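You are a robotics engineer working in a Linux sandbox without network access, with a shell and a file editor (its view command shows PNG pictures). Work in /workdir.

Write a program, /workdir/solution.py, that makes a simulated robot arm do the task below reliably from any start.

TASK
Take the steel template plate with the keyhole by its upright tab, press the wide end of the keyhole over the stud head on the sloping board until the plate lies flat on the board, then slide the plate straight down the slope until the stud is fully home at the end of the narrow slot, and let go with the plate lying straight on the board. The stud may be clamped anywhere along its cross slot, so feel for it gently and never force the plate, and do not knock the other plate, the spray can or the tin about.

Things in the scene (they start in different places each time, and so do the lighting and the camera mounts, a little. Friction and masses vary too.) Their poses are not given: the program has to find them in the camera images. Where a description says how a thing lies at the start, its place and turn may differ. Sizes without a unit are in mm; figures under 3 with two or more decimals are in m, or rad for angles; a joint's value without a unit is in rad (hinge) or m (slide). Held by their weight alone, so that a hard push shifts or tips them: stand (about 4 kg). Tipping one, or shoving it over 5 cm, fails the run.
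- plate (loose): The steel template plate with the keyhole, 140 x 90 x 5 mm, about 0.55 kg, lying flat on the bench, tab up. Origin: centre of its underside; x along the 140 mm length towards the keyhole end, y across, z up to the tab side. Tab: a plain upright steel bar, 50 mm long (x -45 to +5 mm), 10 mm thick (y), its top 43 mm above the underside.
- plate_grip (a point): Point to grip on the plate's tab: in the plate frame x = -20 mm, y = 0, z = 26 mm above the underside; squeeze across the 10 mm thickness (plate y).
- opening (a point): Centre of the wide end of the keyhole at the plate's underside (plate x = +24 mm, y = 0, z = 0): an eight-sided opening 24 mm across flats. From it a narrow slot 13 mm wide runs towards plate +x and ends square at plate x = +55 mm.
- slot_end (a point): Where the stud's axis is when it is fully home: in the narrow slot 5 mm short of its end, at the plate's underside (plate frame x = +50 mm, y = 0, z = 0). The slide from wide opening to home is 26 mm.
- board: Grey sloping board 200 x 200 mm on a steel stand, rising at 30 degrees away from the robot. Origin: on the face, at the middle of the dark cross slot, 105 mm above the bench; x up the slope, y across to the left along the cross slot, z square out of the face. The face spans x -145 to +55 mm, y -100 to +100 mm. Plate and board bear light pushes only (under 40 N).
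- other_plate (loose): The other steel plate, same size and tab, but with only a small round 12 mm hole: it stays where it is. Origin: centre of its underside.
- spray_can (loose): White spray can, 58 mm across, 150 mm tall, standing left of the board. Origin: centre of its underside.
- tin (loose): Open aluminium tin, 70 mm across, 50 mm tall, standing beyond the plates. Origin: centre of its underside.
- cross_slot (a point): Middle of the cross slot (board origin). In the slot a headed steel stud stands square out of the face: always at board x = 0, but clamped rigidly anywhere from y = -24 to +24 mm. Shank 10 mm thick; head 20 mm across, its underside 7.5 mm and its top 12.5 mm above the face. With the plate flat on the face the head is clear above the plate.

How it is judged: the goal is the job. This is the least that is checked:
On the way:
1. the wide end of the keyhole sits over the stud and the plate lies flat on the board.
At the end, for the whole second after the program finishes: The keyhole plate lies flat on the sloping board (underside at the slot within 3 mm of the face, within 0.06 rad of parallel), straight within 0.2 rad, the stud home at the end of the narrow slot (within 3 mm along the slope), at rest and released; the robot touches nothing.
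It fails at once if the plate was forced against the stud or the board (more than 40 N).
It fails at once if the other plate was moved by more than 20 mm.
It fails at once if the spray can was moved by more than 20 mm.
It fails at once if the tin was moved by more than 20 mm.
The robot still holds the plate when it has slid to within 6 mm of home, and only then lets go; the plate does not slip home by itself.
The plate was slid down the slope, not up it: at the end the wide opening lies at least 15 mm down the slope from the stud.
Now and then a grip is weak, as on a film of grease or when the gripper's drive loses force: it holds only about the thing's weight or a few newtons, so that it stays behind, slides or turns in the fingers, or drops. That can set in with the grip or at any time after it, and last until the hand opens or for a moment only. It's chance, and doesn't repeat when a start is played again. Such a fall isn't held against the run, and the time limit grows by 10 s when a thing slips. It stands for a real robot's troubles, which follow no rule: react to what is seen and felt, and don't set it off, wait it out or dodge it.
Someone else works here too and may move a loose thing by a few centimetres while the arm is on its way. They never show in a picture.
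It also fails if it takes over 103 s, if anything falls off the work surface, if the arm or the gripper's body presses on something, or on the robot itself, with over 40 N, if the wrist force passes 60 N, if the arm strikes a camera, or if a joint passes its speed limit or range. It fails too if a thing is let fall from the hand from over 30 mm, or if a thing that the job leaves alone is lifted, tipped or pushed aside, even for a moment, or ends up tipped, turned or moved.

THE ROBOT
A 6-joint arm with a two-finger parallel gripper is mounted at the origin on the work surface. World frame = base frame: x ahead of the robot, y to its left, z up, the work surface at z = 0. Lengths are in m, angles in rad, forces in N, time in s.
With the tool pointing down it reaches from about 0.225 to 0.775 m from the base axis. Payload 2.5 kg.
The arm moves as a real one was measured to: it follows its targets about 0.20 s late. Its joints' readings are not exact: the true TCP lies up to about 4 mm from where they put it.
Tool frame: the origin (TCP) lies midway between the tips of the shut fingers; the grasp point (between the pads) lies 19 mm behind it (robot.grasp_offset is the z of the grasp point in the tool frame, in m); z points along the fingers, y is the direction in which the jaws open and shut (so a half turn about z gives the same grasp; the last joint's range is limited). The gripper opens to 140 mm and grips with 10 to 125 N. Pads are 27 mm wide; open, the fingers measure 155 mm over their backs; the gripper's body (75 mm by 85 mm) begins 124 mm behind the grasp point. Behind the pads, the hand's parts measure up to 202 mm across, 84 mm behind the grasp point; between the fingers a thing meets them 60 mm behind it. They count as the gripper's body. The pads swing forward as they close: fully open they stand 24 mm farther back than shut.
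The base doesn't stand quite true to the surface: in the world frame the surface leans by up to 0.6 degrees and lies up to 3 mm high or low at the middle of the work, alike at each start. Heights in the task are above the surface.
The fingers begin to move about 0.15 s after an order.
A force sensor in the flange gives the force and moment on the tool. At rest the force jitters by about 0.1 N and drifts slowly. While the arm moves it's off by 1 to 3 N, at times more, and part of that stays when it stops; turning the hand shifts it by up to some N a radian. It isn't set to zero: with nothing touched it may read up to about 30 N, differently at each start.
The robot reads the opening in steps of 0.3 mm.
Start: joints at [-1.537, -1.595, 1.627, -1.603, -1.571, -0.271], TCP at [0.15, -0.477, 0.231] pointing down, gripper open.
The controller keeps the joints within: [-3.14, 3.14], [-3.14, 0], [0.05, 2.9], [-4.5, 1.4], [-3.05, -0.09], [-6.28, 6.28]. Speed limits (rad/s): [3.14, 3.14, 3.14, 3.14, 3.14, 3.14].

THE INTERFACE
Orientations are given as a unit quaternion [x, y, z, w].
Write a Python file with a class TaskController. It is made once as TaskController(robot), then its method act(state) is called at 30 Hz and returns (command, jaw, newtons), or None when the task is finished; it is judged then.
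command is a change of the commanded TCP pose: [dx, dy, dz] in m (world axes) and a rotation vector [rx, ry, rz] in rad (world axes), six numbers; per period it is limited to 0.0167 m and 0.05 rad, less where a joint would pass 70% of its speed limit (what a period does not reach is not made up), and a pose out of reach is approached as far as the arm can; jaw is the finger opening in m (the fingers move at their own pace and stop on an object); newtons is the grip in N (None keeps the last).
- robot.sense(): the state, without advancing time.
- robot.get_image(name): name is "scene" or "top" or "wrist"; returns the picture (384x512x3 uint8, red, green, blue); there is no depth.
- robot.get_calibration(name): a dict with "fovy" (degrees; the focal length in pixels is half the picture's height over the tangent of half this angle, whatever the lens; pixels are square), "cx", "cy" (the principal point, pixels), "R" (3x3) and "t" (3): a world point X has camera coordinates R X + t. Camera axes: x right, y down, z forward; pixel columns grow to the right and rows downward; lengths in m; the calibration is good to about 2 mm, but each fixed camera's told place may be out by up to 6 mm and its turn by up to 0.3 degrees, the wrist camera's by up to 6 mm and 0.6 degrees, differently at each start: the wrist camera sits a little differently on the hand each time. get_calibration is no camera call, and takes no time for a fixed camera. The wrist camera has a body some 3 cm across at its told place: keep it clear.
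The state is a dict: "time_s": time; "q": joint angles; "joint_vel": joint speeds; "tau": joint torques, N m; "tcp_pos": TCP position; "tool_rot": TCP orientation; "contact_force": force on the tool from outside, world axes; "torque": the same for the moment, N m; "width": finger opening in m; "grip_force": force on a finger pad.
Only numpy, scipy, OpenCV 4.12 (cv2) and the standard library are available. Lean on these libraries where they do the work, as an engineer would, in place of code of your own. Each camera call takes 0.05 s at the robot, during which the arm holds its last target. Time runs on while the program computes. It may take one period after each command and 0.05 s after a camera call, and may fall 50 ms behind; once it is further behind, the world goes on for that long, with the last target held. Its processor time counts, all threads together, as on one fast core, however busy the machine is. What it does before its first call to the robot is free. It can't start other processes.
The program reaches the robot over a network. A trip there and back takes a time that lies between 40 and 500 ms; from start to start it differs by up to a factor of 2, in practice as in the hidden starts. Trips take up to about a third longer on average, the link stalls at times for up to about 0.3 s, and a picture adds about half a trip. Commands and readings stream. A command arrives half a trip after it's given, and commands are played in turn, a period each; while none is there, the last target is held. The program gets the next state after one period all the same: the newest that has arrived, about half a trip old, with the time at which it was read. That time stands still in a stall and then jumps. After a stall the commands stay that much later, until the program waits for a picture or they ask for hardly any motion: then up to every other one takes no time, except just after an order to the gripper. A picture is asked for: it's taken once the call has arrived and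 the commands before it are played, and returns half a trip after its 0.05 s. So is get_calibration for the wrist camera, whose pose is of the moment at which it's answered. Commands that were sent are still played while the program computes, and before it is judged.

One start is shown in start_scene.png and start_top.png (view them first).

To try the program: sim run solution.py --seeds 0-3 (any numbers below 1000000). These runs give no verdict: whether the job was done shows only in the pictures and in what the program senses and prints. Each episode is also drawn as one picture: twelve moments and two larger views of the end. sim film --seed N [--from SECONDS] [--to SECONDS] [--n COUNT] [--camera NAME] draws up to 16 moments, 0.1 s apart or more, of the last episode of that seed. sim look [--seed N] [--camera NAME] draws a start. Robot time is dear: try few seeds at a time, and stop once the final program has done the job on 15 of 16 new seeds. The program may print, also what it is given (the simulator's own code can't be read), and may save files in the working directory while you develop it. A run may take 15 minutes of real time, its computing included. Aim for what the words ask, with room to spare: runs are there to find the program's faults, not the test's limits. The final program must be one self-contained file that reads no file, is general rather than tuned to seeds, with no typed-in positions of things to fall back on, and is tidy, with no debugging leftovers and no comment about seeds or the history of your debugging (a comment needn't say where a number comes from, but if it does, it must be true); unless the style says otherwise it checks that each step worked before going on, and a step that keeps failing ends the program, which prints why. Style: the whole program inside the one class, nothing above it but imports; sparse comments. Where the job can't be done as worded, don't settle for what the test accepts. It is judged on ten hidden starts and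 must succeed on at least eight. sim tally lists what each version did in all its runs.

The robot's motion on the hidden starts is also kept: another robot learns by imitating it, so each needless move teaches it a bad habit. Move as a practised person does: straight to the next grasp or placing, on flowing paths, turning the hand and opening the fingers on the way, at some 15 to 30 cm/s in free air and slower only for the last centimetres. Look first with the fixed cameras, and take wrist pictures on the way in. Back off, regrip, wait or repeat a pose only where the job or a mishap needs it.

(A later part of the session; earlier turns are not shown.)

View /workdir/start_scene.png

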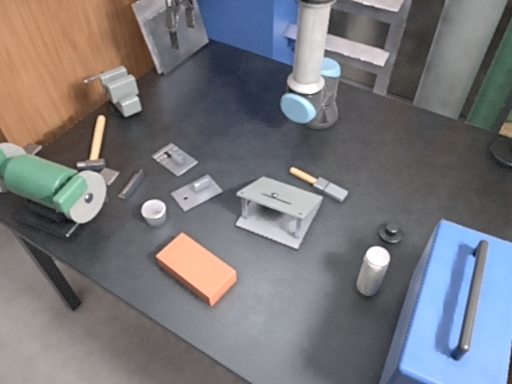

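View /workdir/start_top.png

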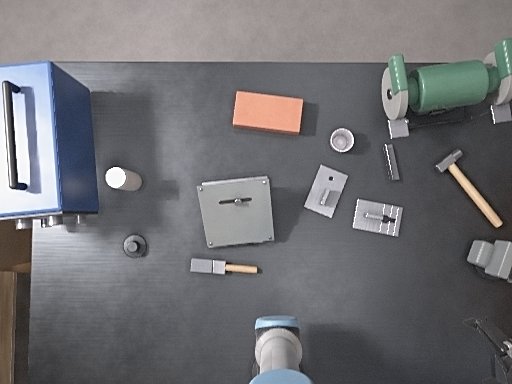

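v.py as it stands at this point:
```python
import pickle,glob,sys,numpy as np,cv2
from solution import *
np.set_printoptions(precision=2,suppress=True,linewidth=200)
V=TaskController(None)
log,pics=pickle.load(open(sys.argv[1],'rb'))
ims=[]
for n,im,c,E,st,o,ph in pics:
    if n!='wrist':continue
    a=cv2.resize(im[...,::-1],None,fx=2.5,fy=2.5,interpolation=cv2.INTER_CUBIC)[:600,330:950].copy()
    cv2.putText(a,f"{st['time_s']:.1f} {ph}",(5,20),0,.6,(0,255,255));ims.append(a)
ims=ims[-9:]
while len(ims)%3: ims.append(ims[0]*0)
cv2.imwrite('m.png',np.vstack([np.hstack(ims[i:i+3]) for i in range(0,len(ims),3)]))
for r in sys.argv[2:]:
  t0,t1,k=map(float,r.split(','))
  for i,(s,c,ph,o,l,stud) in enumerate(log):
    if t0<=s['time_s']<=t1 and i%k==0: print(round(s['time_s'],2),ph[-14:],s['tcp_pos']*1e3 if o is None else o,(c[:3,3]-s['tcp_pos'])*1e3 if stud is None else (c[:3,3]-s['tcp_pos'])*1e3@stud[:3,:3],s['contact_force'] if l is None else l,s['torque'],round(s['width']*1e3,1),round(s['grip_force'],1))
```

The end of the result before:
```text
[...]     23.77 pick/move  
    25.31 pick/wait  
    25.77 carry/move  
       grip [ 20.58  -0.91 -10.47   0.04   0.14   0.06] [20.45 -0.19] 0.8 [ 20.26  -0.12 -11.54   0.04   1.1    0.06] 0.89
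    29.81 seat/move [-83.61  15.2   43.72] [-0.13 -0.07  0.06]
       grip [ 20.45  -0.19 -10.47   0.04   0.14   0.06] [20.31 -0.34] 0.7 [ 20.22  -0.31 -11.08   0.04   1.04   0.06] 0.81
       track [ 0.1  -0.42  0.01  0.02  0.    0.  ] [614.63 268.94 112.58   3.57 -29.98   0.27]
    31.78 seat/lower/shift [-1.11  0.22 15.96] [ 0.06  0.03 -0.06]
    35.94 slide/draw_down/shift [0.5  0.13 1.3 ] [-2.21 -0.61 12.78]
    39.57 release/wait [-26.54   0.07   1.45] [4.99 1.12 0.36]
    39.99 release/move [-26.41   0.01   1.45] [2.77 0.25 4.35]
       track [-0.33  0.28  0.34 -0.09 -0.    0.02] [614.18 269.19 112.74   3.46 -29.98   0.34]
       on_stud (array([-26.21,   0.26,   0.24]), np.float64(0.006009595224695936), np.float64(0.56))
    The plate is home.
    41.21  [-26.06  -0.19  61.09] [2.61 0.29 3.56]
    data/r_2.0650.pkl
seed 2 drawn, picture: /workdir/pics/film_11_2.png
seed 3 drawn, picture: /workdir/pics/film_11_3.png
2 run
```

```bash
cd /workdir; python3 v.py data/r_2.0650.pkl 5.6,7.2,2 20,21.1,2 25.6,26.9,3 31.7,40,5; cp m.png m2.png; python3 v.py data/r_0.1825.pkl 4.9,6,2 22.8,24,2
```

View /workdir/m.png

```text
5.64 pick/wait [500.41 -27.78  18.29] [ 0.01 -0.   -0.21] [ 2.78 -2.37 -0.01] [-0.02 -0.04  0.01] 42.0 0.0
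5.7 pick/wait [500.41 -27.78  18.2 ] [ 0.01 -0.   -0.12] [ 2.55 -2.    0.09] [-0.   -0.04  0.02] 41.2 0.0
5.78 pick/wait [500.41 -27.78  18.13] [ 0.01  0.   -0.05] [ 3.18 -2.14  0.08] [-0.02 -0.03  0.02] 23.9 0.0
5.84 carry/move [500.52 -27.9   18.2 ] [-0.1   0.13  0.02] [-2.24 -3.22 18.59] [0.73 1.82 0.07] 8.0 47.4
6.18 carry/move [500.65 -27.89  18.32] [-0.23  0.12  1.56] [ 2.64 -2.68  3.38] [-0.06  0.    0.03] 8.0 50.5
6.26 carry/move [500.64 -27.89  18.32] [-0.23  0.16  6.5 ] [ 2.85 -2.72  3.25] [-0.06  0.02  0.04] 8.0 50.5
6.33 carry/move [500.64 -27.89  18.32] [-0.25  0.39 15.73] [ 2.51 -2.62  3.27] [-0.07  0.    0.04] 8.0 50.5
6.37 carry/move [500.64 -27.89  18.33] [-0.3   1.08 29.29] [ 2.77 -2.99  2.39] [-0.1  -0.1   0.05] 8.0 50.5
6.47 carry/move [500.33 -27.75  18.49] [-0.11  2.49 46.01] [ 2.63 -1.99 -3.82] [ 0.03 -0.1   0.01] 8.0 49.7
6.52 carry/move [500.03 -27.64  19.14] [-0.03  5.06 63.6 ] [ 1.62 -2.25 -5.2 ] [ 0.02 -0.06  0.01] 8.0 49.6
6.6 carry/move [499.85 -27.53  23.04] [-0.16  8.73 77.23] [ 2.4  -1.89 -4.94] [ 0.02 -0.08  0.03] 8.0 49.6
6.66 carry/move [499.84 -27.37  28.59] [-0.53 13.37 87.81] [ 1.98 -1.3  -6.37] [-0.   -0.09  0.01] 8.0 49.6
6.72 carry/move [499.93 -26.93  38.19] [-1.08 18.63 92.7 ] [ 2.69 -1.75 -6.54] [-0.02 -0.09  0.02] 8.0 49.6
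6.8 carry/move [500.16 -25.8   52.8 ] [-1.82 23.93 90.83] [ 2.32 -2.77 -6.29] [-0.04 -0.1   0.01] 8.0 49.6
6.87 carry/move [500.37 -23.95  68.07] [-2.59 29.06 86.61] [ 2.59 -2.66 -5.76] [-0.05 -0.12  0.01] 8.0 49.6
6.92 carry/move [500.44 -21.54  82.17] [-3.26 34.05 81.99] [ 2.61 -2.49 -4.76] [-0.04 -0.13  0.02] 8.0 49.7
6.99 carry/move [500.34 -17.83  98.2 ] [-3.78 38.06 74.03] [ 3.52 -2.65 -5.36] [-0.01 -0.15  0.02] 8.0 49.7
7.05 carry/move [500.08 -13.8  111.6 ] [-4.16 41.96 67.46] [ 3.26 -2.11 -4.03] [ 0.01 -0.16  0.02] 8.0 49.7
7.12 carry/move [499.59  -7.65 127.51] [-4.31 43.9  57.3 ] [ 3.23 -2.09 -5.64] [ 0.05 -0.19  0.03] 8.0 49.7
7.19 carry/move [499.01  -1.42 140.12] [-4.39 45.87 49.49] [ 2.42 -2.56 -4.55] [ 0.1  -0.21  0.02] 8.0 49.7
20.06 pick/wait [499.52 -27.34  18.56] [ 0.01  0.   -0.1 ] [ 2.31 -1.34  0.7 ] [-0.02 -0.03  0.02] 34.1 0.0
20.13 pick/wait [499.52 -27.33  18.5 ] [ 0.01  0.   -0.04] [ 2.37 -1.55  0.57] [-0.01 -0.02  0.02] 15.6 0.0
20.49 carry/move [499.78 -27.45  18.71] [-0.25  0.12  0.41] [ 2.7  -2.43  3.95] [-0.07 -0.05  0.04] 8.0 50.5
20.55 carry/move [499.78 -27.45  18.71] [-0.26  0.13  3.52] [ 2.35 -2.25  3.93] [-0.06 -0.04  0.03] 8.0 50.5
20.62 carry/move [499.78 -27.45  18.71] [-0.3   0.23 10.53] [ 2.46 -2.33  3.5 ] [-0.06 -0.03  0.05] 8.0 50.5
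20.69 carry/move [499.77 -27.45  18.72] [-0.37  0.65 21.97] [ 3.11 -2.43  2.67] [-0.09 -0.19  0.03] 8.0 50.4
20.75 carry/move [499.61 -27.38  18.77] [-0.34  1.65 37.32] [ 2.39 -2.32 -1.63] [-0.02 -0.16  0.03] 8.0 49.9
20.81 carry/move [499.27 -27.25  19.22] [-0.22  3.61 54.71] [ 2.58 -2.   -4.09] [-0.02 -0.04  0.03] 8.0 49.4
20.88 carry/move [499.07 -27.15  21.42] [-0.33  6.77 70.54] [ 2.73 -1.63 -3.93] [-0.03 -0.05  0.03] 8.0 48.6
20.93 carry/move [499.   -27.07  25.55] [-0.64 10.99 83.25] [ 2.88 -2.21 -3.73] [-0.04 -0.03  0.01] 7.7 48.6
20.99 carry/move [499.   -26.85  32.24] [-1.1  16.04 91.86] [ 1.78 -1.95 -4.45] [-0.04 -0.02  0.01] 7.1 48.6
21.08 recover/wait [499.2  -25.9   48.02] [-1.54 18.04 83.09] [ 1.13 -2.7  -3.58] [-0.13 -0.03  0.03] 4.8 46.7
25.68 pick/wait [498.66 -25.38  18.39] [ 0.01  0.   -0.12] [ 2.52 -2.16  0.26] [-0.02 -0.04  0.02] 32.1 0.0
25.77 carry/move [498.78 -25.51  18.41] [-0.12  0.13 -0.01] [-1.86 -0.89 20.87] [1.05 1.72 0.03] 8.0 47.5
26.18 carry/move [498.91 -25.48  18.53] [-0.25  0.12  3.5 ] [ 2.7  -2.25  3.61] [-0.01  0.02  0.04] 8.0 50.5
26.27 carry/move [498.91 -25.48  18.53] [-0.26  0.37 15.63] [ 2.44 -2.13  3.54] [-0.03  0.02  0.04] 8.0 50.5
26.38 carry/move [498.71 -25.4   18.62] [-0.16  1.61 37.14] [ 3.34 -2.51 -2.33] [-0.01 -0.16  0.02] 8.0 49.8
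26.47 carry/move [498.21 -25.2   20.24] [ 0.07  4.93 62.4 ] [ 2.49 -1.55 -5.22] [ 0.03 -0.08  0.01] 8.0 49.5
26.57 carry/move [498.16 -25.04  27.2 ] [-0.33 10.75 81.15] [ 1.7  -2.59 -5.43] [ 0.01 -0.1   0.01] 8.0 49.5
26.67 carry/move [498.17 -24.52  38.89] [-0.95 18.35 91.81] [ 2.54 -2.54 -5.97] [-0.02 -0.08  0.02] 8.0 49.5
26.77 carry/move [498.47 -22.83  58.59] [-1.98 26.4  90.6 ] [ 2.58 -2.55 -5.76] [-0.05 -0.1   0.02] 8.0 49.5
26.87 carry/move [498.7  -19.22  82.18] [-3.03 33.64 81.84] [ 2.28 -2.6  -4.76] [-0.04 -0.13  0.02] 8.0 49.5
32.22 at/lower/shift [-1.11  0.22 15.95] [ 1.48 -0.07  0.46] [0.17 0.24 0.22] [-0.09  1.82 -0.  ] 8.0 49.6
32.38 at/lower/shift [-1.09  0.22 15.94] [ 1.82 -0.14 -1.03] [-0.07  0.15 -0.23] [-0.09  1.83  0.01] 8.0 49.6
32.54 at/lower/shift [-0.63  0.16 15.66] [ 1.45 -0.1  -0.84] [-0.29  0.14  0.1 ] [-0.09  1.81 -0.  ] 8.0 49.6
32.72 at/lower/shift [-0.26  0.05 14.74] [ 1.1   0.   -0.35] [0.01 0.15 0.13] [-0.11  1.82  0.01] 8.0 49.6
32.89 at/lower/shift [-0.07  0.01 14.43] [ 0.92  0.04 -0.35] [-0.08  0.12  0.14] [-0.1   1.83  0.01] 8.0 49.6
33.05 at/lower/shift [-0.02  0.01 14.11] [ 0.86  0.05 -0.35] [0.31 0.49 0.3 ] [-0.1   1.83  0.03] 8.0 49.6
33.22 at/lower/shift [-0.01  0.   13.75] [ 0.85  0.05 -0.35] [-0.31  0.32  0.08] [-0.1   1.82  0.02] 8.0 49.6
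33.38 at/lower/shift [ 0.02 -0.   13.43] [ 0.83  0.05 -0.35] [0.24 0.33 0.17] [-0.1   1.82  0.02] 8.0 49.6
33.55 at/lower/shift [ 0.    0.   13.06] [ 0.84  0.05 -0.35] [0.31 0.15 0.07] [-0.1   1.82  0.  ] 8.0 49.6
33.72 at/lower/shift [ 0.   -0.   12.73] [ 0.84  0.05 -0.35] [-0.07  0.45  0.02] [-0.1   1.82  0.  ] 8.0 49.6
33.88 at/lower/shift [ 0.    0.   12.38] [ 0.84  0.05 -0.35] [ 0.09  0.76 -0.25] [-0.1   1.83 -0.01] 8.0 49.6
34.05 at/lower/shift [ 0.    0.01 12.05] [ 0.84  0.05 -0.35] [0.06 0.57 0.21] [-0.11  1.83  0.  ] 8.0 49.6
34.22 at/lower/shift [ 0.   -0.   11.71] [ 0.84  0.05 -0.35] [ 0.21  0.47 -0.07] [-0.1   1.83  0.01] 8.0 49.6
34.38 at/lower/shift [ 0.01  0.01 11.37] [ 0.84  0.05 -3.34] [ 0.23  0.64 -0.07] [-0.1   1.82  0.01] 8.0 49.6
34.54 at/lower/shift [ 0.03  0.01 10.87] [ 0.81  0.04 -6.17] [ 0.43  0.66 -0.06] [-0.09  1.8  -0.  ] 8.0 49.6
34.72 at/lower/shift [0.03 0.02 8.64] [ 0.82  0.03 -6.21] [ 0.34  0.19 -0.13] [-0.09  1.82  0.01] 8.0 49.6
34.88 at/lower/shift [0.02 0.   5.59] [ 0.83  0.05 -3.26] [0.1  0.31 0.05] [-0.1   1.83  0.01] 8.0 49.6
35.05 at/lower/shift [-0.03 -0.01  2.96] [ 0.88  0.06 -0.74] [-0.26  0.45 -0.09] [-0.1   1.83  0.02] 8.0 49.6
35.22 at/lower/shift [-0.02 -0.    2.1 ] [ 0.87  0.06 -0.35] [ 0.19  0.19 -0.03] [-0.09  1.82  0.01] 8.0 49.6
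35.39 at/lower/shift [-0.    0.    1.84] [ 0.85  0.05 -0.35] [0.37 0.33 0.37] [-0.09  1.82 -0.01] 8.0 49.6
35.56 at/lower/shift [0.05 0.02 1.51] [ 0.79  0.04 -0.34] [-0.13  0.17  1.19] [-0.09  1.82  0.02] 8.0 49.7
35.72 at/lower/shift [0.18 0.03 1.32] [ 0.67  0.03 -0.33] [-0.04 -0.26  3.68] [-0.15  2.01 -0.03] 8.0 50.1
35.89 at/lower/shift [0.44 0.11 1.3 ] [ 0.42 -0.05 -0.38] [-1.95 -0.5  10.56] [-0.31  2.54 -0.1 ] 8.0 50.8
36.06 raw_down/shift [0.62 0.17 1.29] [ 0.25 -0.11 -0.29] [-2.92 -0.91 15.  ] [-0.4   2.87 -0.15] 8.0 51.3
36.23 raw_down/shift [0.72 0.2  1.28] [-0.35 -0.14 -0.15] [-3.86 -0.64 17.2 ] [-0.45  3.05 -0.17] 8.0 51.5
36.38 raw_down/shift [0.73 0.2  1.28] [-2.87 -0.14 -0.02] [-3.63 -0.86 16.75] [-0.42  2.93 -0.15] 8.0 51.4
36.54 raw_down/shift [0.63 0.27 1.35] [-6.1  -0.21  0.02] [1.39 0.57 8.5 ] [0.11 1.21 0.11] 8.0 50.4
36.72 raw_down/shift [-1.15  0.16  1.36] [-7.65 -0.1   0.04] [1.92 0.54 6.91] [0.02 1.3  0.05] 8.0 50.3
36.88 raw_down/shift [-4.19  0.13  1.37] [-7.94 -0.08  0.05] [1.71 0.1  5.99] [0.03 1.34 0.04] 8.0 50.2
37.05 raw_down/shift [-7.51  0.12  1.37] [-7.96 -0.07  0.05] [1.99 0.46 5.22] [0.02 1.37 0.06] 8.0 50.2
37.22 raw_down/shift [-10.87   0.12   1.37] [-7.94 -0.07  0.06] [1.92 0.65 5.06] [0.02 1.4  0.06] 8.0 50.2
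37.39 raw_down/shift [-14.39   0.12   1.38] [-7.75 -0.06  0.06] [2.46 0.24 5.01] [0.02 1.41 0.04] 8.0 50.1
37.54 raw_down/shift [-17.4    0.12   1.38] [-6.78 -0.06  0.06] [2.21 0.34 4.84] [0.01 1.41 0.05] 8.0 50.1
37.72 raw_down/shift [-20.91   0.11   1.38] [-3.37 -0.06  0.07] [ 1.55 -0.28  4.85] [0.02 1.42 0.05] 8.0 50.1
37.88 raw_down/shift [-23.46   0.13   1.39] [-0.92 -0.07  0.07] [1.3  0.23 4.67] [0.03 1.44 0.05] 8.0 50.1
38.06 raw_down/shift [-24.28   0.11   1.39] [-0.44 -0.06  0.07] [1.08 0.38 4.83] [0.02 1.44 0.06] 8.0 50.1
38.2 raw_down/shift [-24.5    0.11   1.39] [-0.45 -0.06  0.08] [1.09 0.16 4.73] [0.02 1.45 0.04] 8.0 50.1
38.38 raw_down/shift [-24.78   0.11   1.39] [-0.44 -0.05  0.09] [1.18 0.31 4.33] [0.02 1.44 0.05] 8.0 50.1
38.52 raw_down/shift [-25.04   0.11   1.39] [-0.45 -0.05  0.09] [ 1.52 -0.02  4.58] [0.01 1.44 0.04] 8.0 50.1
38.73 raw_down/shift [-25.36   0.1    1.39] [-0.44 -0.05  0.09] [1.35 0.05 4.31] [0.03 1.44 0.04] 8.0 50.1
38.88 raw_down/shift [-25.63   0.11   1.39] [-0.44 -0.05  0.09] [1.35 0.17 4.16] [0.02 1.45 0.04] 8.0 50.1
39.04 raw_down/shift [-25.92   0.1    1.39] [-0.44 -0.05  0.1 ] [1.51 0.27 4.34] [0.02 1.45 0.04] 8.0 50.1
39.22 raw_down/shift [-26.22   0.1    1.39] [-0.44 -0.05  0.1 ] [1.64 0.32 4.15] [0.03 1.45 0.05] 8.0 50.1
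39.38 raw_down/shift [-26.4    0.09   1.4 ] [-0.44 -0.04  0.08] [3.33 0.92 2.06] [0.11 0.93 0.1 ] 8.0 49.9
39.54 raw_down/shift [-26.52   0.07   1.44] [ 0.27 -0.02  0.04] [4.59 1.09 0.41] [0.17 0.47 0.14] 8.0 49.6
39.72 release/wait [-26.61   0.04   1.48] [0.36 0.   0.01] [5.69 0.91 0.18] [0.19 0.14 0.13] 8.0 49.6
39.89 release/wait [-26.51   0.01   1.46] [0.26 0.04 0.03] [4.34 0.43 2.02] [0.03 0.66 0.07] 8.0 49.8
4.92 pick/wait [ 548.53 -250.81   16.39] [ 0.02 -0.01 -0.32] [-2.09 -2.85 -5.84] [-0.05 -0.05  0.05] 42.0 0.0
5.0 pick/wait [ 548.53 -250.82   16.23] [ 0.01 -0.   -0.16] [-1.96 -2.42 -6.16] [-0.05 -0.05  0.05] 30.1 0.0
5.07 pick/wait [ 548.59 -250.9    16.18] [-0.05  0.08 -0.1 ] [  5.53 -15.47  -6.22] [-2.95 -1.81  0.1 ] 13.3 2.8
5.36 carry/move [ 548.78 -251.02   16.47] [-0.24  0.2   0.26] [-2.16 -2.9  -1.64] [0.   0.03 0.08] 8.0 52.2
5.42 carry/move [ 548.79 -251.02   16.47] [-0.25  0.22  3.4 ] [-2.27 -2.77 -1.73] [0.   0.05 0.08] 8.0 52.2
5.5 carry/move [ 548.79 -251.02   16.48] [-0.32  0.36 10.43] [-2.34 -2.93 -1.87] [-0.    0.02  0.09] 8.0 52.2
5.56 carry/move [ 548.78 -251.02   16.5 ] [-0.59  0.89 21.91] [-1.39 -3.27 -3.82] [-0.2  -0.28  0.09] 8.0 51.9
5.62 carry/move [ 548.56 -250.85   16.62] [-1.07  2.12 37.28] [ -2.1   -3.05 -10.3 ] [-0.08 -0.12  0.05] 8.0 51.3
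5.69 carry/move [ 548.12 -250.45   17.92] [-2.    4.45 53.89] [ -1.98  -2.4  -12.34] [ 0.02 -0.15  0.04] 8.0 51.1
5.75 carry/move [ 548.01 -250.28   21.02] [-4.02  8.5  68.93] [ -2.24  -3.26 -12.91] [-0.01 -0.16  0.06] 8.0 51.1
5.83 carry/move [ 547.79 -249.96   29.68] [-6.6  13.76 77.19] [ -2.2   -2.39 -12.69] [-0.01 -0.13  0.05] 8.0 51.1
5.9 carry/move [ 547.53 -249.3    40.11] [-9.77 19.92 82.16] [ -2.29  -3.31 -12.66] [-0.07 -0.19  0.05] 8.0 51.1
5.95 carry/move [ 547.09 -248.3    49.76] [-13.29  26.79  86.19] [ -2.52  -3.18 -13.44] [-0.09 -0.18  0.04] 8.0 51.1
22.83 pick/settle [420.81 113.64  89.09] [ 0.04  0.01 -5.12] [-1.75  0.8  -6.15] [ 0.24  0.9  -0.02] 42.0 0.0
22.89 pick/wait [421.79 113.48  87.24] [ 0.1   0.02 -3.02] [-1.19  0.01 -5.38] [ 0.21  0.9  -0.02] 42.0 0.0
22.96 pick/wait [422.49 113.38  86.02] [ 0.1   0.03 -1.61] [-1.56  0.84 -5.83] [ 0.23  0.9  -0.01] 42.0 0.0
23.03 pick/wait [422.92 113.33  85.31] [ 0.07  0.02 -0.78] [-0.93  0.51 -5.2 ] [ 0.22  0.9  -0.01] 42.0 0.0
23.09 pick/wait [423.11 113.3   85.03] [ 0.05  0.01 -0.44] [-0.96  0.64 -5.09] [ 0.22  0.89 -0.03] 42.0 0.0
23.16 pick/wait [423.23 113.29  84.87] [ 0.02  0.01 -0.24] [-1.29  0.47 -4.81] [ 0.23  0.89 -0.03] 39.8 0.0
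23.23 pick/wait [423.3  113.28  84.8 ] [-0.    0.01 -0.14] [-1.07  0.64 -4.8 ] [ 0.22  0.91 -0.01] 23.9 0.0
23.29  [-26.53  -2.06  -1.35] [-0.08 -0.13 -0.14] [-0.68 -0.2  22.92] [0.04 3.09 0.15] 8.2 48.1
```

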